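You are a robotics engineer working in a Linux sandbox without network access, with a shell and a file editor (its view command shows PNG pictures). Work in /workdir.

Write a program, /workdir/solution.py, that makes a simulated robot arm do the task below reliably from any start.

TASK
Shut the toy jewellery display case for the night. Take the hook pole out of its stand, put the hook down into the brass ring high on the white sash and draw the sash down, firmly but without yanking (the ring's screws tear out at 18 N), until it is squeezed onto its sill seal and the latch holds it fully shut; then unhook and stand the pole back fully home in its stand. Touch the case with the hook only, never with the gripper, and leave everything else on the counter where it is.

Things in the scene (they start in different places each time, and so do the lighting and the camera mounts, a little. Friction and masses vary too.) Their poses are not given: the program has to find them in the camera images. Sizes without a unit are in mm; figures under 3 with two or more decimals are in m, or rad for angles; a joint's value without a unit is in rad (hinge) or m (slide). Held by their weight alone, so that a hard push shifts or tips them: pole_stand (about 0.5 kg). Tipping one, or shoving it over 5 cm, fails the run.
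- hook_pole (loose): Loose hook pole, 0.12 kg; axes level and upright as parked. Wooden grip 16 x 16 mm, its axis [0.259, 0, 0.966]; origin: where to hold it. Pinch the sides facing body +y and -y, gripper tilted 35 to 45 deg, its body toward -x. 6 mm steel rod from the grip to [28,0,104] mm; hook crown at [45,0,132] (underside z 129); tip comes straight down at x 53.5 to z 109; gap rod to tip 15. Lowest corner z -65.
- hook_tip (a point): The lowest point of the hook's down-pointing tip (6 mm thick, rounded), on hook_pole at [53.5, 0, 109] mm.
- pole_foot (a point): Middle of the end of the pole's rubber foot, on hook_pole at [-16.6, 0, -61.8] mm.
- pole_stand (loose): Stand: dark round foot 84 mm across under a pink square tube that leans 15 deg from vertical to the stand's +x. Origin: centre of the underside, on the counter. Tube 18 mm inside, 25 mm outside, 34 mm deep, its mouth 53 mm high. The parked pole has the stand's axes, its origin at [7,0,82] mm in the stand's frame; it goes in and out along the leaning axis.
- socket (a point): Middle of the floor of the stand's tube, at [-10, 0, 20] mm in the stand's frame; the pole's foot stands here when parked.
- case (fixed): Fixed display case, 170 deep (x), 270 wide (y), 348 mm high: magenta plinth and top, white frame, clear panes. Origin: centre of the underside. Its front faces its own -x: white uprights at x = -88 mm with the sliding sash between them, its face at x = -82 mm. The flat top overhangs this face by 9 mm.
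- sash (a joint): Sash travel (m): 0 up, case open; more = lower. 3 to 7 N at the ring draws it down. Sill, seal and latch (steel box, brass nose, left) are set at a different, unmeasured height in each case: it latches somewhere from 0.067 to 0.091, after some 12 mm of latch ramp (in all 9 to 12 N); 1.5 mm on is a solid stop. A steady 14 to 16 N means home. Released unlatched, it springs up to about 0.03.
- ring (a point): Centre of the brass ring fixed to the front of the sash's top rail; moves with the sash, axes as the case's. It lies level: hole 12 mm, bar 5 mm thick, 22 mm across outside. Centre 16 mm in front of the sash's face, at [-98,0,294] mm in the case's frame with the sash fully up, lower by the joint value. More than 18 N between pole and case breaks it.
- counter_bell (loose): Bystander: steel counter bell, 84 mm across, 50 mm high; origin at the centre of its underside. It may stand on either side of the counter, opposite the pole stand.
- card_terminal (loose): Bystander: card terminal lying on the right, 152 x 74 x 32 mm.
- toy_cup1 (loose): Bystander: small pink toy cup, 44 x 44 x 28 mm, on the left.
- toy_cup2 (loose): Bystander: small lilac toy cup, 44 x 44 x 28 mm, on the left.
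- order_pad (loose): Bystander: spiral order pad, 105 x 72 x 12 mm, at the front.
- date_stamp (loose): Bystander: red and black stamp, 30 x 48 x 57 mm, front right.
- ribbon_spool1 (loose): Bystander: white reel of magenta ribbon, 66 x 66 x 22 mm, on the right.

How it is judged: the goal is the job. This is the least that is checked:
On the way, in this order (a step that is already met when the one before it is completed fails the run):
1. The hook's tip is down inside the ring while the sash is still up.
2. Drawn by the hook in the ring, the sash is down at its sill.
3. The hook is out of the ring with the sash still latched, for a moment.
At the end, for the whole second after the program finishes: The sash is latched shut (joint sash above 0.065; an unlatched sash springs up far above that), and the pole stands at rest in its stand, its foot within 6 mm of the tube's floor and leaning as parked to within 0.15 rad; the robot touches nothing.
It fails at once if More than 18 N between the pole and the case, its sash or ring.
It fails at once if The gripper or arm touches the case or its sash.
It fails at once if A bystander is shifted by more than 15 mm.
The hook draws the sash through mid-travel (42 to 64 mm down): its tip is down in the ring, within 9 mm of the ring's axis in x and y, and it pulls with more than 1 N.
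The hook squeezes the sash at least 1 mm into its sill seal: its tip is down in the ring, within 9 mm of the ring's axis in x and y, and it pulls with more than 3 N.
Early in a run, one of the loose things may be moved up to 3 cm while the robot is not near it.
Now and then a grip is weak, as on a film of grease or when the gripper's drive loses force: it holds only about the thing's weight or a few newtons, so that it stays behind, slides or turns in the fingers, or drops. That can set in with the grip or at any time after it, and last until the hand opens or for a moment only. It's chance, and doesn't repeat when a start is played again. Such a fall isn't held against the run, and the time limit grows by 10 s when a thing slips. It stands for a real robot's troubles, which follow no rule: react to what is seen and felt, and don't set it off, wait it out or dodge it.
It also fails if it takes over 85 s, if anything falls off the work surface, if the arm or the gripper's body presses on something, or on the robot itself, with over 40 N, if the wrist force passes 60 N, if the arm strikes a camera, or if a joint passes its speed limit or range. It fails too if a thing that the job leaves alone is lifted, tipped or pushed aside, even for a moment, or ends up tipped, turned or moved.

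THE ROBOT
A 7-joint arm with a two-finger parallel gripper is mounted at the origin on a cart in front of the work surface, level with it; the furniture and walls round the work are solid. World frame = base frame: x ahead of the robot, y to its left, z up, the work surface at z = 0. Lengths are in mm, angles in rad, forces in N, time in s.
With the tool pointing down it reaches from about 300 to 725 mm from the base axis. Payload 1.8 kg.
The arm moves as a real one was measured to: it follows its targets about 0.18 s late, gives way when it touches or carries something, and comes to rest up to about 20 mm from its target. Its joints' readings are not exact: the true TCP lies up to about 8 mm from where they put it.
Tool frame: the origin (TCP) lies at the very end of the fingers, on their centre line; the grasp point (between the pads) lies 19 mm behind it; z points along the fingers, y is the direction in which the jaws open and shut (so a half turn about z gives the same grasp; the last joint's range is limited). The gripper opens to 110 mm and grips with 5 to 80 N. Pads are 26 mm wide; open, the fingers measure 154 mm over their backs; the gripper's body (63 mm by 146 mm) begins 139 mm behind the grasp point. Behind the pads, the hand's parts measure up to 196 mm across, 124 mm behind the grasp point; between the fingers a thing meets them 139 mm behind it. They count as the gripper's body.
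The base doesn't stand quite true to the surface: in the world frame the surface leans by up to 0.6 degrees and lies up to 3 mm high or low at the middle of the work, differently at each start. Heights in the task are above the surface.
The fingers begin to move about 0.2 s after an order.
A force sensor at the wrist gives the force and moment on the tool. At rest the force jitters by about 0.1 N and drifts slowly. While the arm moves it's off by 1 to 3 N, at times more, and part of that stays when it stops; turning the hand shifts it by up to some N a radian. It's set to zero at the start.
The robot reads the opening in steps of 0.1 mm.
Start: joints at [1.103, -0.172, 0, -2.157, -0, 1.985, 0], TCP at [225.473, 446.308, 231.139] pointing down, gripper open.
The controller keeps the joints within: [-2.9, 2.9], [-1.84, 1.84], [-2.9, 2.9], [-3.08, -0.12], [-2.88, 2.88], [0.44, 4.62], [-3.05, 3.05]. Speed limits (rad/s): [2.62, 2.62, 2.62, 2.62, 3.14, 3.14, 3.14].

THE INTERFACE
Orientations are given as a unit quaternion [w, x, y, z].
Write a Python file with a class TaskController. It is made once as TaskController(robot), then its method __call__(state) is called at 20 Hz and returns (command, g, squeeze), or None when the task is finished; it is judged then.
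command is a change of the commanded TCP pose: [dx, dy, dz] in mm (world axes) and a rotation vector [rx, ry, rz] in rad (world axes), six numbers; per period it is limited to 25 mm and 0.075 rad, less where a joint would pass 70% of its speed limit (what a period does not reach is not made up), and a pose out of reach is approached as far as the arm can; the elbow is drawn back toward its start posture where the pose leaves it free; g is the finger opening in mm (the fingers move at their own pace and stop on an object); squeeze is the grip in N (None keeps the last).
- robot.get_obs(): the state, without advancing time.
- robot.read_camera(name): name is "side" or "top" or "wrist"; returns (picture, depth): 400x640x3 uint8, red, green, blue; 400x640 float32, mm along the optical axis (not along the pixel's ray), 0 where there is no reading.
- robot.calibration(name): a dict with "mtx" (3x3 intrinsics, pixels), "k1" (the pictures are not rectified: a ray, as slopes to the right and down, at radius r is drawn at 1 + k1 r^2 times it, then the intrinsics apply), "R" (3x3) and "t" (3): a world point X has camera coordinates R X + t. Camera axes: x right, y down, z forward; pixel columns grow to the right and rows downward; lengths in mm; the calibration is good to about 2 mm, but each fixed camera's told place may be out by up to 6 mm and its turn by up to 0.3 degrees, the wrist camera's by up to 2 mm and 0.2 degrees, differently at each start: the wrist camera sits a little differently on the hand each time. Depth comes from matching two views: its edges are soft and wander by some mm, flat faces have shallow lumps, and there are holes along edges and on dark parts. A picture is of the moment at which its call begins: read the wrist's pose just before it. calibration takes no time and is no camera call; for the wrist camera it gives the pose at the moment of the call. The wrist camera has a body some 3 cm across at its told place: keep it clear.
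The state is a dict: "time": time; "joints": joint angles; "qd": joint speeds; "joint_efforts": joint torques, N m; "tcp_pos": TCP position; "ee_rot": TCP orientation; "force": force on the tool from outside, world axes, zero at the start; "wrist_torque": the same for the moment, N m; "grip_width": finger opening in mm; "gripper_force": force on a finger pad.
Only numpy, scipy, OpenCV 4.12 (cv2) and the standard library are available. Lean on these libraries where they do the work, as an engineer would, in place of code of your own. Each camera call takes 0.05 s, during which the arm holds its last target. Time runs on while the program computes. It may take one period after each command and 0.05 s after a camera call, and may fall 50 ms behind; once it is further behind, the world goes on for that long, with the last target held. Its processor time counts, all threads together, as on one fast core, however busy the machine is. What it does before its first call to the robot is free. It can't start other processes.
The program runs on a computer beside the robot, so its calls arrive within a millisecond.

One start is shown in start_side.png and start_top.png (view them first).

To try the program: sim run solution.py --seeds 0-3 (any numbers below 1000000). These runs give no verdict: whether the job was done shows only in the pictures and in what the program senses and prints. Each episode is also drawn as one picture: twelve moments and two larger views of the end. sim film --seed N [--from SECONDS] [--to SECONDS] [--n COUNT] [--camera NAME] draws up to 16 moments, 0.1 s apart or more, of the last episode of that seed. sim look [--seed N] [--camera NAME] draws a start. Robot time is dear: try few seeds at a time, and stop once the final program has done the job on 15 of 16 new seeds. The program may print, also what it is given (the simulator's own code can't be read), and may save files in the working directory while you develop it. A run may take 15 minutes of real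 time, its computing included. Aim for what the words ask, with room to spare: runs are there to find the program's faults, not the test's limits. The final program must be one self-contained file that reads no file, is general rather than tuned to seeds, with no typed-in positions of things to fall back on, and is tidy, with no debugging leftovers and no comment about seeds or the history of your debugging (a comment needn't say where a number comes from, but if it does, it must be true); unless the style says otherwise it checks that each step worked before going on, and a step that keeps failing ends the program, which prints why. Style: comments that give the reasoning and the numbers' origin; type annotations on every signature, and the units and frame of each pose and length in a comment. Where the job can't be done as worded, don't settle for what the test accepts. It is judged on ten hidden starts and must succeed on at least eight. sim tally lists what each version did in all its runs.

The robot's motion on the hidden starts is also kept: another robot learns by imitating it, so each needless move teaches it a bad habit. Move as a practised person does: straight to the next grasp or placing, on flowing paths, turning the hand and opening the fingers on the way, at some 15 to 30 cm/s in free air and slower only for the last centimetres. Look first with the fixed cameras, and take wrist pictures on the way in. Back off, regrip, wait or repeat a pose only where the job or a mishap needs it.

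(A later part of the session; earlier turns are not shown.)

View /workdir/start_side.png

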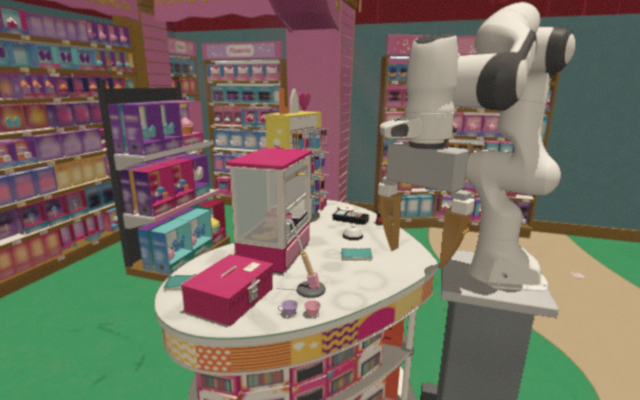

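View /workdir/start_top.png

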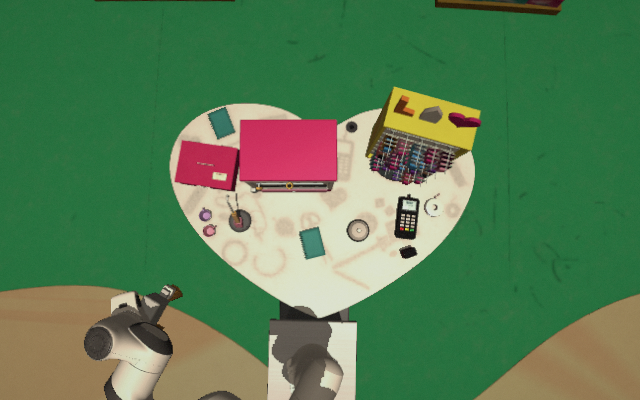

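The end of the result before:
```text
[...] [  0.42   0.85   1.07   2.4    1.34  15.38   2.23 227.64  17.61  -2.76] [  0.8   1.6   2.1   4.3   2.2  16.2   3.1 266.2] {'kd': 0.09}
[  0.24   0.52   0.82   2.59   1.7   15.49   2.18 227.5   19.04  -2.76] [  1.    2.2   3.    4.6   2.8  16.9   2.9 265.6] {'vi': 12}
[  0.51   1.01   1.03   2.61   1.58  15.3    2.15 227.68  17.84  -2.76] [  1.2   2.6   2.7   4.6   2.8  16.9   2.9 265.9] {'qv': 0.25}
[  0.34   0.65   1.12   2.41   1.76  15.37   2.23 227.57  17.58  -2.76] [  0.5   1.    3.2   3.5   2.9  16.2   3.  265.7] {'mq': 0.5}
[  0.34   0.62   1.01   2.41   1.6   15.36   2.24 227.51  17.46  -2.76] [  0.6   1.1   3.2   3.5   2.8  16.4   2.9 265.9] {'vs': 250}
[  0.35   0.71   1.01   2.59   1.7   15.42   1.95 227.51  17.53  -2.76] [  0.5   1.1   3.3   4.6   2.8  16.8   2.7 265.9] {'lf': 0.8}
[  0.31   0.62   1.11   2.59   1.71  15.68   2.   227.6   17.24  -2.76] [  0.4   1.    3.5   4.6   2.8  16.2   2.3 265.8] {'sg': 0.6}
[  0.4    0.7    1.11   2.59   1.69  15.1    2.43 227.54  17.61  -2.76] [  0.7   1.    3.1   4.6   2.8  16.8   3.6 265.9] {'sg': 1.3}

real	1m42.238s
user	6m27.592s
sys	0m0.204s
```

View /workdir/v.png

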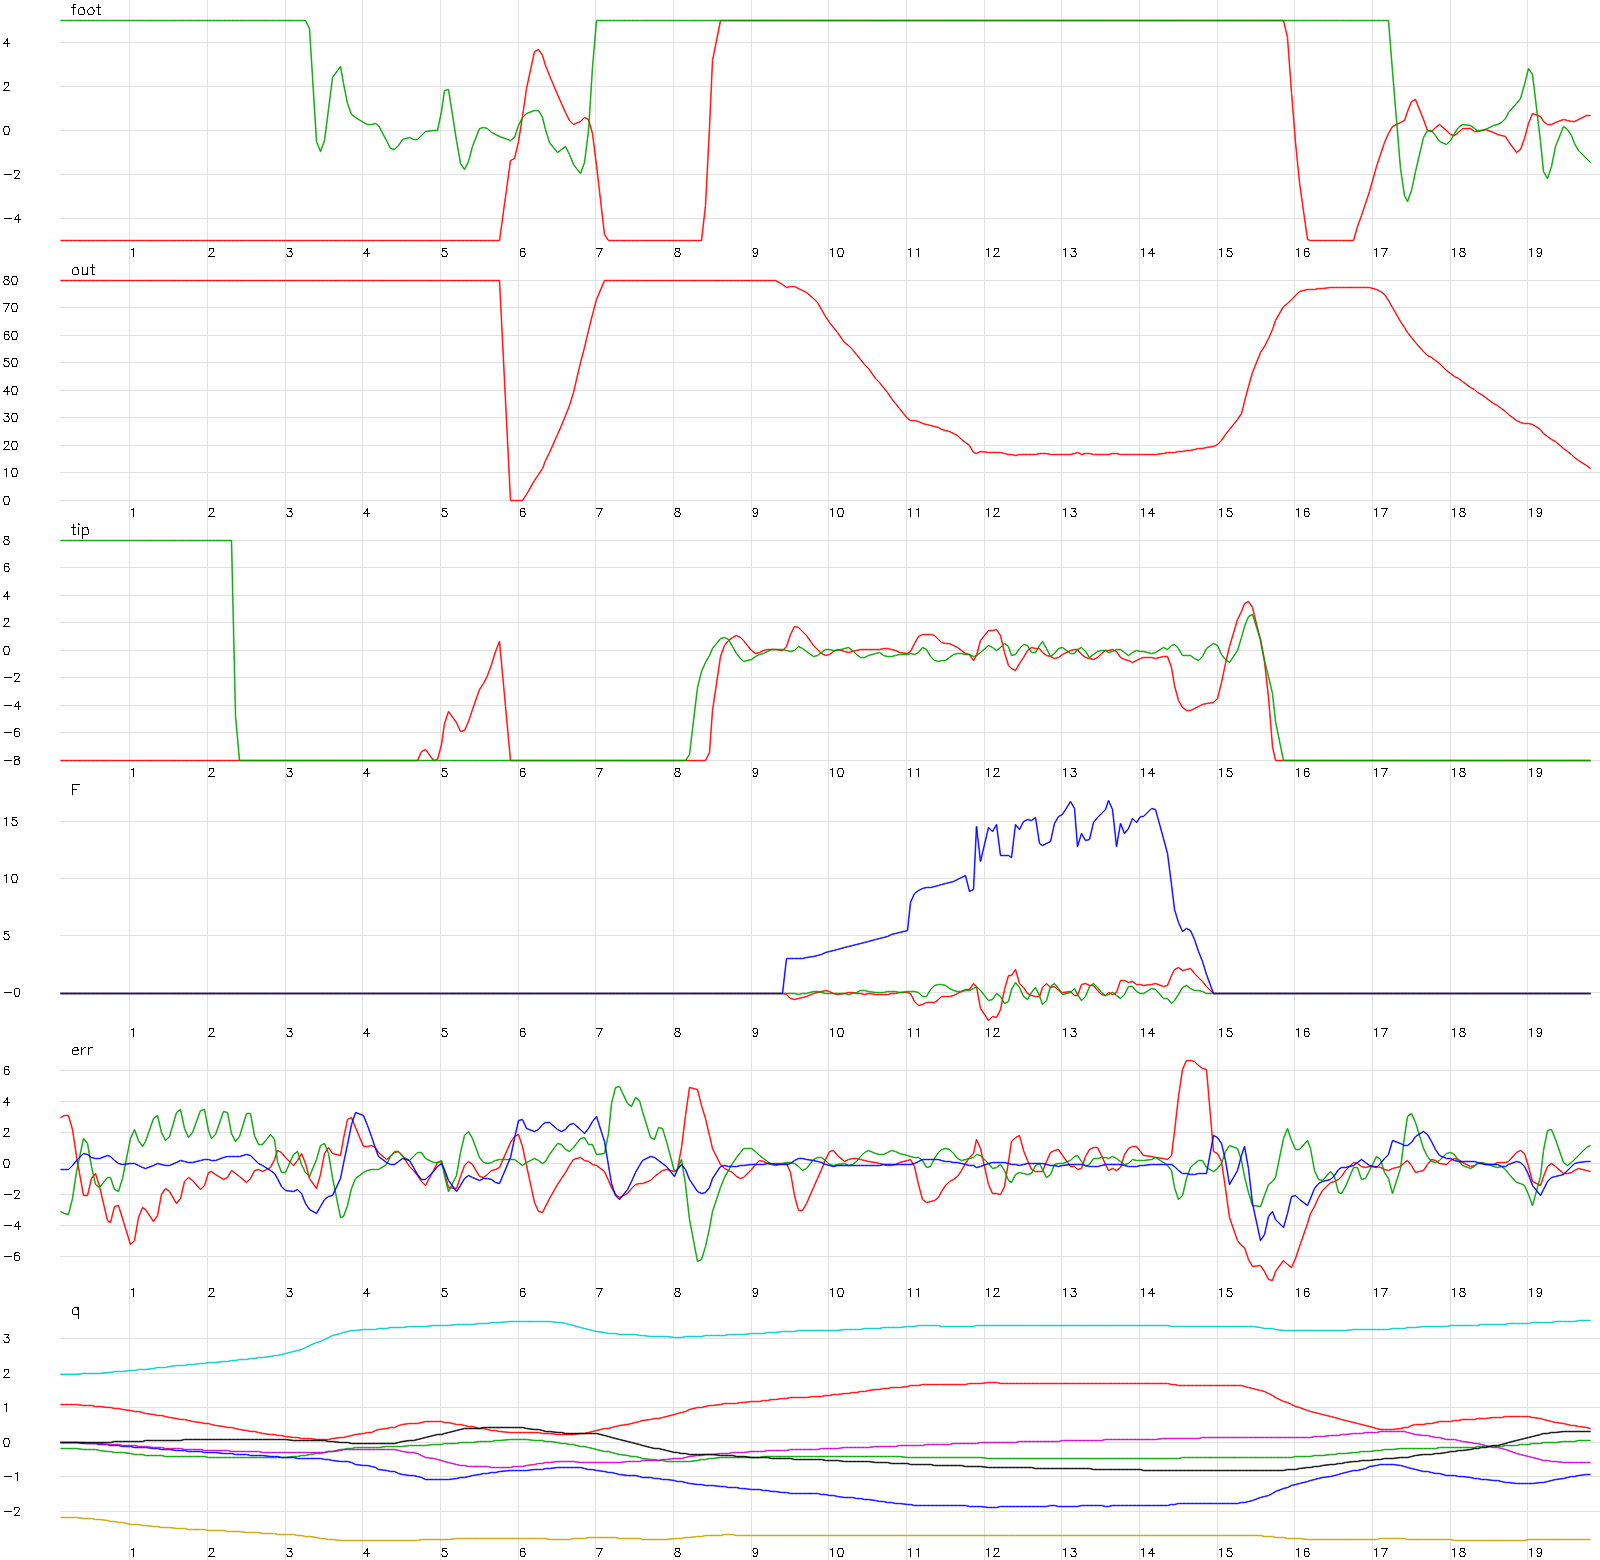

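```bash
cd /workdir; python3 - <<'E'
s=open('solution.py').read()
# drop the depth model of the stand
i=s.index("def stand_distance");j=s.index("def ring_distance");s=s[:i]+s[j:]
i=s.index("def find_parked");j=s.index("def find_ring")
s=s[:i]+'''def find_parked(view: View, stand: Array) -> tuple[Array, float] | None:
    around = thin(view.cloud(stand, (-85, -85, -20), (85, 85, 20)), 2000)
    points = view.cloud(stand, (-50, -60, 62), (115, 60, 260))
    if len(around) < 200 or len(points) < 100:
        return None
    counter = np.percentile(around[:, 2], 35)
    points = thin(points[points[:, 2] > counter + 64], 900)
    height = points[:, 2] - counter
    low, high = points[(height > 68) & (height < 115)], points[(height > 165) & (height < 215)]
    if min(len(low), len(high)) < 15:
        return None
    low, high = np.median(low, axis=0), np.median(high, axis=0)
    yaw = np.arctan2(high[1] - low[1], high[0] - low[0])
    guess = pose((*low[:2], counter + PARKED[2]), yaw, SLOUCH) @ pose((3, 0, 0))
    for seed in (guess, None):
        seed = slide_to_fit(points, guess, 40) if seed is None else seed
        pole, matched = fit_shape(points, pole_distance, seed, (5, 5, 5, 0.004, 0.03, 0.1), (12, 4))
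        if len(matched) > 0.8 * len(points):
            return pole, counter
    return None


def slide_to_fit(points: Array, pole: Array, reach: float) -> Array:
    slides = np.arange(-reach, reach + 1, 4)[:, None] * SHAFT[:3, 2]
    tried = local(pole, thin(points, 200)) - slides[:, None]
    cost = np.minimum(np.abs(pole_distance(tried.reshape(-1, 3))), 8).reshape(len(slides), -1).sum(axis=1)
    return pole @ pose(slides[cost.argmin()])


def find_mouth(view: View, stand: Array) -> Array | None:
    zoom, half, reach = 4, 30, 14
    tube = stand @ TUBE
    mouth = place(tube, (0, 0, TUBE_DEPTH))
    corner = np.round(view.pixels(mouth)).astype(int) - half
    if corner.min() < 0 or (corner + 2 * half > (640, 400)).any():
        return None
    window = np.s_[corner[1]:corner[1] + 2 * half, corner[0]:corner[0] + 2 * half]
    hue, saturation, value = cv2.split(view.hsv[window])
    hidden = (hue > 5) & (hue < 35) & (saturation > 70) & (value > 25)
    seen = cv2.erode((~hidden).astype(np.uint8), np.ones((3, 3), np.uint8)).astype(np.float32)
    pink = (hue > 150) & (saturation > 50) & (value > 30) & (seen > 0)
    if pink.sum() < 150:
        return None
    pinkness = view.picture[window] @ np.float32([1, -2, 1])
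    pinkness = np.clip(pinkness / np.percentile(pinkness[pink], 40), 0, 1).astype(np.float32)

    def outline(points: Array) -> Array:
        uv = (view.pixels(place(tube, points)) - corner + reach + 0.5) * zoom - 0.5
        canvas = np.zeros((2 * (half + reach) * zoom,) * 2, np.uint8)
        return cv2.fillConvexPoly(canvas, cv2.convexHull(np.round(uv * 16).astype(np.int32)), 1, shift=4)

    square, top = np.array([[1.0, 1, 0], [1, -1, 0], [-1, -1, 0], [-1, 1, 0]]), np.array([0, 0, TUBE_DEPTH])
    root = 12.5 * square
    root[:, 2] = (DISC_TOP - TUBE[2, 3] + root[:, 0] * np.sin(LEAN)) / np.cos(LEAN)
    drawing = outline(np.vstack([12.5 * square + top, root])) & ~(outline(9 * square) & outline(9 * square + top))
    cost = cv2.matchTemplate(cv2.GaussianBlur(drawing.astype(np.float32), (0, 0), 0.6 * zoom),
                             cv2.resize(pinkness, None, fx=zoom, fy=zoom), cv2.TM_SQDIFF,
                             mask=cv2.resize(seen, None, fx=zoom, fy=zoom, interpolation=cv2.INTER_NEAREST)) / zoom ** 2
    best, _, (u, v), _ = cv2.minMaxLoc(cost)
    around = np.pad(cost, 8, constant_values=-1)[[v, v + 16, v + 8, v + 8], [u + 8, u + 8, u, u + 16]]
    if best > 0.06 * pink.sum() or around.min() < best + 4:
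        return None
    per_mm = np.transpose([view.pixels(mouth + axis) - view.pixels(mouth) for axis in stand[:3, :2].T])
    return stand @ pose((*np.linalg.solve(per_mm, reach - np.array([u, v]) / zoom), 0))


def find_held(view: View, held: Array, case: Array) -> Array | None:
    points = view.cloud(view.tcp, (-60, -12, -190), (200, 12, 120))
    points = thin(points[(local(case, points)[:, 0] < CASE_FRONT - 3) & (points[:, 2] > 68)], 700)
    if len(points) < 60:
        return None
    for seed in (view.tcp @ held, None):
        if seed is None:
            dx, dz, x, z = cv2.fitLine(local(view.tcp, points)[:, [0, 2]].astype(np.float32), cv2.DIST_L1, 0, 0.01, 0.01).ravel()
            dx, dz = np.sign(dx) * np.array([dx, dz])
            on_line = np.array([x, 0, z]) - (x * dx + z * dz + 0) * np.array([dx, 0, dz]) + 3 * np.array([-dz, 0, dx])
            line = pose(on_line + (0, held[1, 3], 0), pitch=np.arctan2(-dx, -dz) * -1 - LEAN, roll=np.pi)
            line = pose(on_line + (0, held[1, 3], 0), roll=np.pi) @ pose(pitch=np.arctan2(dx, -dz) - LEAN)
            seed = slide_to_fit(points, view.tcp @ line, 100)
        pole, matched = fit_shape(points, pole_distance, seed, (3, 1, 3, 0.005, 0.05, 0.002), (8, 3))
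        if len(matched) > 0.72 * len(points):
            return inv(view.tcp) @ pole
    return None


'''.replace("            line = pose(on_line + (0, held[1, 3], 0), pitch=np.arctan2(-dx, -dz) * -1 - LEAN, roll=np.pi)\n","")+s[j:]
s=s.replace("CASE_HEIGHT = 348.0\n","CASE_HEIGHT = 348.0\nCASE_FRONT = -88.0\nDISC_TOP = 15.0\nHANG = np.radians(-15)\n").replace("OPENING = 50.0","OPENING = 46.0").replace("HOME_FORCE = 15.0","HOME_FORCE = 14.8")
i=s.index("class Arm:")
s=s[:i]+'''class Arm:
    def __init__(self, state: dict) -> None:
        self.time = state["time"] - PERIOD
        self.sliding, self.offset, self.error, self.owed = np.zeros(7), np.zeros(6), np.zeros(6), np.zeros(6)
        self.forces: deque[Array] = deque(maxlen=8)
        self.trail: deque[tuple[float, Array]] = deque(maxlen=12)
        self.zero, self.crown = np.zeros(3), np.zeros(3)
        self.load, self.pulling = 0.0, False
        self.opening = state["grip_width"]
        self.sense(state)
        self.target = self.sent = self.tcp

    def sense(self, state: dict) -> None:
        self.state = state
        self.tcp = tcp_pose(state)
        self.dt = float(np.clip(state["time"] - self.time, PERIOD, 2 * PERIOD))
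        self.forces.append(state["force"])
        self.force = np.mean(list(self.forces)[-2:], axis=0) - self.zero
        self.jacobian, flange = jacobian(state["joints"] + 0.15 * state["qd"])
        self.inverse = np.linalg.pinv(self.jacobian)
        self.give = self.jacobian @ inv(np.diag(JOINT_STIFFNESS) + flange.T @ (FLANGE_STIFFNESS[:, None] * flange))

    def tare(self) -> None:
        self.zero = np.mean(self.forces, axis=0)
        self.force = np.zeros(3)

    def stop_pulling(self) -> None:
        self.pulling = False
        rise = (self.tcp[2, 3] - self.target[2, 3]) * UP
        self.target = self.sent = shifted(self.target, rise)
        self.trail.clear()

    def halt(self) -> None:
        """Aim at where the arm is."""
        if self.pulling:
            self.stop_pulling()
        self.target = self.tcp

    def command(self) -> Array:
        now = self.state["time"]
        if not self.trail or now - self.trail[-1][0] > 1.5 * self.dt:
            self.trail.append((now - self.dt, self.sent))
        self.trail.append((now, self.target))
        self.time = now
        times, gaps = zip(*[(t, minus(target, self.tcp)) for t, target in self.trail])
        error = np.array([np.interp(now - LAG, times, gap) for gap in np.transpose(gaps)])
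        step, self.sent = minus(self.target, self.sent), self.target

        lift = np.r_[UP, np.cross(self.tcp[:3, :3] @ self.crown, UP)]
        sag = self.give @ self.jacobian.T @ lift / 1000
        if self.pulling:
            error[2] -= lift @ error
            sag[2] -= lift @ sag
            heavier = G['lf'] * (max(self.force[2], 0) - self.load)
        else:
            heavier = -min(self.load, G['un'] * self.dt)
        self.load += heavier

        rate, self.error = (error - self.error) / self.dt, error
        gain = 1 / (1 + (np.linalg.norm(step[:3]) / self.dt / 200) ** 2 + (self.load / G['gl']) ** 2)
        if self.load < G['fz']:
            drift = self.state["qd"] - self.inverse @ self.jacobian @ self.state["qd"]
            turn = self.inverse @ (step + 4 * gain * error * self.dt) + drift * self.dt
            self.sliding = np.clip(self.sliding + turn / 0.002, -1, 1)
        offset = self.give @ (0.88 * JOINT_FRICTION * self.sliding) + gain * (0.6 * error + 0.05 * rate)
        self.owed += step + 3 * gain * error * self.dt + offset - self.offset - G['sg'] * sag * heavier
        self.offset = offset

        excess = max(1, np.linalg.norm(self.owed[:3]) / 24, np.linalg.norm(self.owed[3:]) / 0.07, np.abs(self.inverse @ self.owed).max() / 0.08)
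        command = self.owed / excess
        self.owed = self.owed - command
        return command


G = dict(lf=.6, un=30, gl=10, fz=7, sg=1, kf=4.5, vm=45)


class Failure(Exception):
    pass


class Slip(Exception):
    pass


def hand_at(frame: Array, tilt: float) -> Array:
    return frame @ pose(pitch=-tilt, roll=np.pi) @ pose((0, 0, PAD_BACK))


def dead_band(force: Array, band: float) -> Array:
    return force * max(0.0, 1 - band / (np.linalg.norm(force) + 1e-9))


class TaskController:
    def __init__(self, robot: Any) -> None:
        self.robot = robot
        self.arm = Arm(robot.get_obs())
        self.wrist, self.top = Camera(robot, "wrist"), Camera(robot, "top")
        self.setup()

    def setup(self) -> None:
        self.looked = self.seen_ring = self.seen_parked = -np.inf
        self.yaws: deque[float] = deque(maxlen=6)
        self.latched = False
        self.job = self.shut_case()

    def __call__(self, state: dict) -> tuple[Array, float, float] | None:
        self.arm.sense(state)
        try:
            next(self.job)
        except StopIteration:
            return None
        except Failure as failure:
            print(f"Giving up: {failure}")
            return None
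        return self.arm.command(), self.arm.opening, SQUEEZE

    def note(self, *what: Any) -> None:
        pass

    @property
    def now(self) -> float:
        return self.arm.state["time"]

    def look(self, camera: Camera) -> View:
        view = camera.shoot()
        self.arm.sense(self.robot.get_obs())
        self.looked = self.now
        return view

    def due(self, every: float = 0.25) -> bool:
        return self.now - self.looked >= every - 1e-3

    def glide(self, plan: Callable[[], list[Array]], speeds: Sequence[float], watch: Callable[[], bool | None] | None = None) -> Steps:
        arm, start = self.arm, self.arm.target

        def corners() -> Array:
            return np.array([np.zeros(6)] + [minus(corner, start) for corner in plan()])

        shape = corners()
        n = len(shape)
        degree = min(2, n - 1)
        basis = BSpline(np.r_[[0] * degree, np.linspace(0, 1, n - degree + 1), [1] * degree], np.eye(n), degree)
        u = np.linspace(0, 1, 200)
        lengths = np.linalg.norm(np.diff(basis(u) @ shape, axis=0) * [1, 1, 1, 250, 250, 250], axis=1) + 1e-6
        path = np.r_[0, np.cumsum(lengths)]
        limit = np.exp(basis(u) @ np.log(speeds))
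        limit[[0, -1]] = 0
        speed = np.sqrt((limit ** 2 + 2 * 600 * np.abs(path[:, None] - path)).min(axis=1))
        times = np.r_[0, np.cumsum(2 * lengths / (speed[1:] + speed[:-1]))]
        clock, pace = 0.0, 1.0
        while not (watch and watch()):
            fresh = corners()
            shape += (fresh - shape) * arm.dt / 0.2
            here, ahead = basis(np.interp([clock, clock + PERIOD], times, u)) @ shape
            allowed = np.clip(np.interp(clock, times, speed) / 120, 0.6, 1.3)
            pace = min(1, pace + 0.1, allowed * PERIOD / (np.abs(arm.inverse @ (ahead - here)).max() + 1e-9))
            clock += arm.dt * pace
            arm.target = plus(start, basis(np.interp(clock, times, u)) @ shape)
            yield
            if clock >= times[-1] and np.abs(fresh[-1, :3] - shape[-1, :3]).max() < 1:
                return

    def wait(self, done: Callable[[], bool], limit: float) -> Steps:
        until = self.now + limit
        while self.now < until - 1e-3 and not done():
            yield

    def miss(self, point: Array) -> Array:
        return place(self.arm.target, point) - place(self.arm.tcp, point)

    def see_parked(self) -> bool:
        view = self.look(self.wrist)
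        found = find_parked(view, self.stand)
        self.note("parked", found and [found[0]])
        if found:
            pole, counter = found
            self.yaws.append(heading(pole))
            yaw = float(np.mean(self.yaws))
            self.pole = pole @ pose(yaw=yaw - heading(pole))
            self.proud = pole[2, 3] - counter - PARKED[2]
            self.stand = pose((*pole[:2, 3], counter), yaw) @ pose((-9.5 - self.proud * np.tan(LEAN), 0, 0))
            self.seen_parked = self.now
        return bool(found)

    def see_held(self) -> View:
        view = self.look(self.wrist)
        held = find_held(view, self.held, self.case)
        self.note("held", held)
        if held is None:
            raise Slip("the pole is not where it was held")
        change = minus(held, self.held)
        self.held = held if np.linalg.norm(change[:3]) > 1.5 or np.linalg.norm(change[3:]) > 0.012 else plus(self.held, 0.3 * change)
        return view

    def see_ring(self, view: View, reach: float = 45) -> None:
        ring = find_ring(view, self.ring, reach, view.tcp @ self.held)
        self.note("ring", ring)
        if ring is not None:
            self.ring, self.seen_ring = ring, self.now

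    def see_mouth(self, view: View) -> None:
        stand = find_mouth(view, self.stand)
        self.note("stand", stand)
        if stand is not None:
            self.stand = stand

    def weak(self) -> bool:
        return self.arm.state["gripper_force"] < SQUEEZE / 2

    def slid(self) -> float:
        """mm."""
        return float(np.linalg.norm(place(self.held, [(0, 0, 0), CROWN]) - place(self.gripped, [(0, 0, 0), CROWN]), axis=1).max())

    def foot(self) -> Array:
        return local(self.stand @ TUBE, place(self.arm.tcp @ self.held, FOOT))

    def tip(self) -> Array:
        return place(self.arm.tcp @ self.held, TIP) - self.ring[:3, 3]

    def over_ring(self, back: float, up: float) -> Array:
        return pose(self.ring[:3, 3], self.pull_yaw) @ pose(np.array([-back, 0, up]) - TIP) @ inv(self.held)

    def over_socket(self, out: float, aside: Sequence[float] = (0, 0), pitch: float = SLOUCH / 2) -> Array:
        return pose(place(self.stand @ TUBE, (*aside, out)), heading(self.stand), pitch) @ pose(-FOOT) @ inv(self.held)

    def survey(self) -> None:
        top = self.look(self.top)
        self.case, self.stand = find_case(top), find_stand(top)
        if self.case is None or self.stand is None:
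            raise Failure("not found")
        self.ring = self.case @ pose(RING_UP)
        self.pole = self.stand @ pose(PARKED + (3, 0, 0), pitch=SLOUCH)

    def shut_case(self) -> Steps:
        self.survey()
        yield from self.reach_pole()
        step = self.take_pole
        slips = 0
        while step:
            try:
                step = yield from step()
            except Slip as slip:
                print(f"{self.now:.1f} s: {slip}")
                slips += 1
                if slips > 5:
                    raise Failure("the pole keeps slipping")
                step = self.recover

    def grasp_pose(self, back: float = 0, up: float = 0, tilt: float = GRASP_TILT) -> Array:
        return hand_at(pose(self.pole[:3, 3], heading(self.pole)) @ pose((-back, 0, up)), tilt)

    def watch_parked(self) -> None:
        if self.due() and np.linalg.norm(self.arm.tcp[:2, 3] - self.stand[:2, 3]) < 260:
            self.see_parked()

    def reach_pole(self) -> Steps:
        start = self.arm.target
        self.arm.opening = OPENING

        def plan() -> list[Array]:
            above = self.grasp_pose(40, 110, np.radians(18))
            half = plus(start, minus(above, start) / 2)
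            half[:2, 3] *= np.hypot(*above[:2, 3]) / np.hypot(*half[:2, 3])
            return [half, above, self.grasp_pose(18, 32, GRASP_TILT - 0.05), self.grasp_pose()]

        def watch() -> None:
            self.watch_parked()
            if self.arm.tcp[2, 3] < self.pole[2, 3] + 60 and self.now - self.seen_parked > 1:
                raise Failure("the wrist camera does not see the pole in its stand")

        yield from self.glide(plan, (300, 300, 220, 120, 60), watch)

    def close_hand(self) -> Steps:
        arm = self.arm
        arm.opening = 0
        yield from self.wait(lambda: arm.state["grip_width"] < 17.5 and arm.state["gripper_force"] > 1, 1.0)
        arm.tare()
        in_hand = inv(arm.tcp) @ self.pole
        square = pose(roll=np.pi) @ pose(pitch=np.arctan2(in_hand[0, 2], -in_hand[2, 2]))
        self.held = shifted(square, in_hand[:3, 3] * (1, 0, 1))
        self.gripped = self.held
        view = self.see_held()
        self.gripped = self.held
        self.note("grasped", arm.state["grip_width"])

    def take_pole(self) -> Steps:
        arm = self.arm
        yield from self.wait(lambda: np.linalg.norm(self.miss(np.zeros(3))) < 4 and abs(self.miss(np.zeros(3)) @ arm.tcp[:3, 1]) < 1.5, 0.8)
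        yield from self.close_hand()
        return self.seat_pole if self.latched else self.carry_to_ring

    def carry_to_ring(self) -> Steps:
        arm = self.arm
        bearing = np.arctan2(self.ring[1, 3], self.ring[0, 3])
        side = np.sign(heading(self.stand) - np.arctan2(self.stand[1, 3], self.stand[0, 3]))
        self.pull_yaw = np.clip(bearing + side * np.radians(20), heading(self.case) - 0.42, heading(self.case) + 0.42)
        axis = (self.stand @ TUBE)[:3, 2]
        out = [shifted(arm.target, 8 * axis), shifted(arm.target, 25 * axis), shifted(arm.target, 45 * axis), shifted(arm.target, 85 * axis)]

        def plan() -> list[Array]:
            return out + [self.over_ring(55, 22), self.over_ring(20, 16), self.over_ring(0, 15), self.over_ring(0, 9)]

        def watch() -> None:
            in_tube = self.foot()[2] < TUBE_DEPTH - 4
            if in_tube and self.weak():
                raise Slip("the grip went weak in the stand")
            if self.due(0.15 if in_tube or self.weak() else 0.25):
                view = self.see_held()
                if self.slid() > (3 if in_tube else 15):
                    raise Slip("the pole slid in the fingers")
                if np.linalg.norm(self.tip()) < 170:
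                    self.see_ring(view)
            if np.linalg.norm(self.tip()[:2]) < 25 and self.now - self.seen_ring > 1:
                raise Failure("the wrist camera does not see the ring")

        yield from self.glide(plan, (20, 40, 70, 120, 240, 220, 100, 50, 40), watch)
        return self.draw_sash

    def draw_sash(self) -> Steps:
        arm = self.arm
        if self.tip()[2] > 0:
            yield from self.wait(lambda: np.linalg.norm(self.tip()[:2]) < 2.5, 1.0)
            arm.tare()
        self.note("over ring", self.tip())
        arm.crown, arm.pulling = place(self.held, CROWN), True
        self.gripped = self.held
        start, steady = self.now, 0.0
        while steady < 0.3:
            if self.weak() and self.tip()[2] < -12:
                raise Slip("the grip went weak on the pull")
            if self.due(0.25 if arm.force[2] < 11 else 0.6):
                view = self.see_held()
                self.see_ring(view)
                if self.slid() > 6:
                    raise Slip("the pole slid in the fingers on the pull")
            pull = np.linalg.norm(arm.force)
            speed = min(G['kf'] * (HOME_FORCE - pull), G['vm'])
            arm.target = shifted(arm.target, (2 * dead_band(across(arm.force, UP), 1.5) - speed * UP) * arm.dt)
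            steady = steady + arm.dt if pull > 14 else 0
            if self.now - start > 12:
                raise Failure("no home")
            yield
        self.note("home", self.tip())
        self.latched = True
        return self.unhook

    def unhook(self) -> Steps:
        arm = self.arm
        if arm.pulling:
            arm.stop_pulling()
        yield from self.wait(lambda: arm.load < 5, 1.0)
        self.ring[2, 3] = place(arm.tcp @ self.held, TIP)[2] + HOOK_DEPTH
        self.lead = [self.over_ring(0, -5), self.over_ring(0, 8), self.over_ring(0, 20), self.over_ring(40, 50)]
        return self.park_pole

    def park_pole(self) -> Steps:
        arm = self.arm
        lead, self.lead = self.lead, []
        for aside in ((0, 0), (0, 0), (0, 1), (0, -1), (1, 0), (-1, 0), (1, 1), (-1, -1)):
            axis = (self.stand @ TUBE)[:3, 2]

            def plan() -> list[Array]:
                return lead + [self.over_socket(out, aside) for out in heights]

            def watch() -> bool:
                foot = self.foot()
                near = np.abs(foot[:2]).max() < 15
                if self.due(0.15 if near and foot[2] > TUBE_DEPTH else 0.25):
                    view = self.see_held()
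                    if near and foot[2] > TUBE_DEPTH:
                        self.see_mouth(view)
                    elif not near:
                        self.see_ring(view)
                    if self.slid() > 15:
                        raise Slip("the pole slid in the fingers")
                if near and TUBE_DEPTH + 4 < foot[2] < TUBE_DEPTH + 9 and first:
                    arm.tare()
                if near and foot[2] < TUBE_DEPTH - 3:
                    self.stand = shifted(self.stand, 2 * dead_band(across(arm.force, UP), 1.2) * arm.dt)
                descending = (arm.jacobian @ arm.state["qd"])[:3] @ axis < 0 and self.now - started > 0.6
                return near and foot[2] < TUBE_DEPTH + 3 and self.now - started > (0 if first else 0.8) and arm.force @ axis > (2.2 if foot[2] > 28 else 3.5)

            first, started = bool(lead), self.now
            if first:
                heights, speeds = (80, 62, 48, 34, 24, 8, -8), (50, 50, 60, 100, 240, 170, 60, 22, 20, 30, 40, 20)
            else:
                heights, speeds = (50, 48, 34, 24, 8, -8), (50, 40, 20, 20, 30, 40, 20)
            yield from self.glide(plan, speeds, watch)
            self.note("stopped", self.foot(), arm.force)
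            arm.halt()
            lead = []
            if self.foot()[2] < 20:
                return self.let_go
        raise Failure("the foot does not find the socket")

    def let_go(self) -> Steps:
        arm = self.arm
        self.pole = arm.tcp @ self.held
        arm.opening = OPENING
        yield from self.wait(lambda: arm.state["grip_width"] > 24, 1.0)
        if not self.latched:
            return self.regrasp_parked
        yield from self.glide(lambda: [self.grasp_pose(22, 45, GRASP_TILT - 0.15)], (150, 150))
        self.see_parked()
        self.note("proud", self.proud)
        return None

    def regrasp_parked(self) -> Steps:
        if not self.see_parked():
            raise Failure("the pole is not in its stand")
        yield from self.glide(lambda: [self.grasp_pose()], (60, 60), self.watch_parked)
        return self.take_pole

    def recover(self) -> Steps:
        arm = self.arm
        arm.halt()
        yield from self.wait(lambda: False, 0.25)
        try:
            self.see_ring(self.see_held(), 70)
        except Slip:
            pass
        foot, tip = self.foot(), self.tip()
        self.note("recover", foot, tip, self.slid(), arm.state["grip_width"], arm.state["gripper_force"])
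        if np.abs(foot[:2]).max() < 8 and foot[2] < 24:
            return self.let_go
        for _ in range(6):
            yield from self.wait(lambda: False, 0.3)
            self.look(self.wrist)
        self.look(self.top)
        raise Failure("no recovery")
'''
open('solution.py','w').write(s)
E
cat > harness.py <<'E'
import numpy as np,kin,armsim,sys,plot
import solution as S
from solution import pose,place,local,inv
r=np.radians
class Rob:
    def __init__(s,a,rng): s.a=a;s.rng=rng;s.g=0
    def get_obs(s):
        o=s.a.obs();o['force']=o['force']+s.rng.normal(0,.25,3);o['gripper_force']=80;o['grip_width']=max(s.g,13);o['qd']=o['qd']+s.rng.normal(0,.0005,7);return o
class C(S.TaskController):
    def __init__(s,rob,st,ring):
        s.robot=rob;s.arm=S.Arm(rob.get_obs());s.wrist=None;s.stand=pose((*st[:2],0),r(st[2]));s.case=pose((ring[0]+98,ring[1],0));s.ring=pose((*ring,280));s.r0=s.ring.copy();s.pole=s.stand@pose((10,0,82),pitch=S.SLOUCH);s.ph=0;s.setup();s.proud=0;s.d=0
    def survey(s):pass
    def look(s,c): s.robot.a.step();s.arm.sense(s.robot.get_obs());s.looked=s.seen_ring=s.seen_parked=s.now
    def see_parked(s):s.look(0);return True
    see_held=see_parked
    def see_ring(s,*a):s.ring=S.shifted(s.r0,[0,0,-s.d])
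    def see_mouth(s,v):pass
    def carry_to_ring(s): s.ph=1;return S.TaskController.carry_to_ring(s)
    def unhook(s): s.ph=3;return S.TaskController.unhook(s)
    def let_go(s): s.ph=5;return S.TaskController.let_go(s)
    def draw_sash(s):
        s.ph=2;a=s.robot.a;cr=place(s.held,S.CROWN);c0=place(s.over_ring(0,0),cr)-[0,0,17.5];s.lat=0
        def ext(p,R):
            l=R@cr;x=p+l-c0;d=-x[2];F=np.zeros(3)
            if d>61.5:s.lat=1
            s.d=max(d,60 if s.lat else 0)
            if s.lat and d<50:a.ext=None
            if d>0:
                F[2]=np.interp(d,[60,63.5,70],[0,13,60]) if s.lat else np.interp(d,[0,1,50,51.5,60,61,62],[0,3,5.5,9,10.5,6.5,7]);F[:2]=-x[:2]*min(1,d)*F[2]*.12
            return F,np.cross(l/1e3,F)
        a.ext=ext
        return S.TaskController.draw_sash(s)
def episode(st,ring,seed=0,show=False):
    rng=np.random.default_rng(seed);a=armsim.Arm(f=armsim.PAR['f']*rng.uniform(.8,1.2,7));rob=Rob(a,rng);c=C(rob,st,ring);L=[]
    while 1:
        o=c(rob.get_obs())
        if o is None:break
        rob.g=o[1];a.step(o[0]);T=S.tcp_pose(a.obs());h=getattr(c,'held',np.eye(4))
        L.append(np.r_[a.t,c.ph,local(c.stand@S.TUBE,place(T@h,S.FOOT)),place(T@h,S.TIP)-c.r0[:3,3],a.F,c.arm.error[:3],a.q])
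    L=np.array(L);ph=L[:,1];ft=L[:,2:5];near=abs(ft[:,:2]).max(1)<20;lat=abs(ft[:,:2]).max(1);tip=np.linalg.norm(L[:,5:7],axis=1);F=np.linalg.norm(L[:,8:11],axis=1)
    m=(ph==3)&near&(ft[:,2]<36)&(ft[:,2]>32);m2=(ph==3)&near&(ft[:,2]<30)
    if show:plot.panels(L[:,0],[('foot',ft[:,:2].clip(-5,5)),('out',ft[:,2].clip(0,80)),('tip',L[:,5:7].clip(-8,8)),('F',L[:,8:11]),('err',L[:,11:14]),('q',L[:,14:])])
    return [lat[m].max(),lat[m2].max(),lat[(ph==1)&(ft[:,2]<36)&(ft[:,2]>5)].max(),tip[(ph==2)&(L[:,7]>-8)&(L[:,7]<4)].max(),F.max(),np.linalg.norm(L[:,8:10],axis=1).max(),tip[(ph==3)&~near&(tip<30)&(L[:,7]<-58)].max(),np.ptp(L[ph==2,0]),L[-1,0],L[:,17].min()]
SC=[([512,-156,-11],[635,40]),([503,248,11],[635,35]),([490,-170,8],[640,80]),([525,260,-5],[635,30]),([490,270,18],[630,60]),([525,-160,-2],[635,100]),([500,-130,-18],[625,0]),([485,280,2],[645,90])]
G0=dict(getattr(S,'G',{}))
def ev(kw):
    if G0:S.G.update(G0);S.G.update(kw)
    return kw,np.array([episode(*s,seed=i) for i,s in enumerate(SC)])
if __name__=='__main__':
    from multiprocessing import Pool
    np.set_printoptions(suppress=True,linewidth=200);print('mouth, intube, extract, ringentry, Fmax, Flat, unhook, Tpull, T, q4')
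    for kw,R in Pool(4).map(ev,eval(sys.argv[1]),1): print(R.mean(0).round(2),R.max(0).round(1)[:8],R[:,-1].min().round(2),kw)
E
export OMP_NUM_THREADS=1; python3 -c "
from harness import *
print(np.round(episode(*SC[0],show=True),1))" && python3 harness.py "[{},dict(gl=100),dict(gl=6),dict(fz=100),dict(fz=4),dict(sg=.7),dict(un=15),dict(kf=3.5)]"
```

View /workdir/v.png

```text
[ 0.9  3.1  0.9  1.1 16.5  1.5  0.7  4.7 20.7 -2.8]
mouth, intube, extract, ringentry, Fmax, Flat, unhook, Tpull, T, q4
[ 0.55  1.42  2.15  1.68 14.98  2.05  2.88  4.63 18.43 -2.76] [ 1.4  3.1  4.4  3.  16.5  2.6  4.9  5.3] -2.89 {}
[ 0.58  1.41  2.15  1.68 15.31  2.27  3.71  4.51 18.3  -2.76] [ 1.7  2.9  4.4  3.  16.2  3.   5.4  4.9] -2.89 {'gl': 100}
[ 0.46  1.34  2.15  1.68 14.98  2.16  2.33  4.49 18.27 -2.76] [ 1.3  2.5  4.4  3.  16.3  3.   3.6  4.8] -2.89 {'gl': 6}
[ 0.4   1.31  2.15  1.68 15.39  2.12  1.76  4.36 18.18 -2.76] [ 1.   2.5  4.4  3.  16.5  2.6  2.2  4.8] -2.89 {'fz': 100}
[ 0.54  1.35  2.15  1.68 15.18  2.49  2.13  4.31 18.12 -2.76] [ 1.5  2.5  4.4  3.  16.3  3.5  4.1  4.8] -2.89 {'fz': 4}
[ 0.55  1.26  2.15  1.69 14.94  2.45  4.31  4.33 18.12 -2.76] [ 1.4  2.4  4.4  3.  16.7  3.1  5.1  5.1] -2.89 {'sg': 0.7}
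[ 0.55  1.33  2.15  1.68 14.98  2.05  3.03  4.63 18.74 -2.76] [ 1.6  2.5  4.4  3.  16.5  2.6  4.8  5.3] -2.89 {'un': 15}
[ 0.58  1.38  2.15  1.68 14.91  1.85  2.59  5.36 19.17 -2.76] [ 1.6  3.1  4.4  3.  16.2  2.1  4.2  5.8] -2.89 {'kf': 3.5}
```

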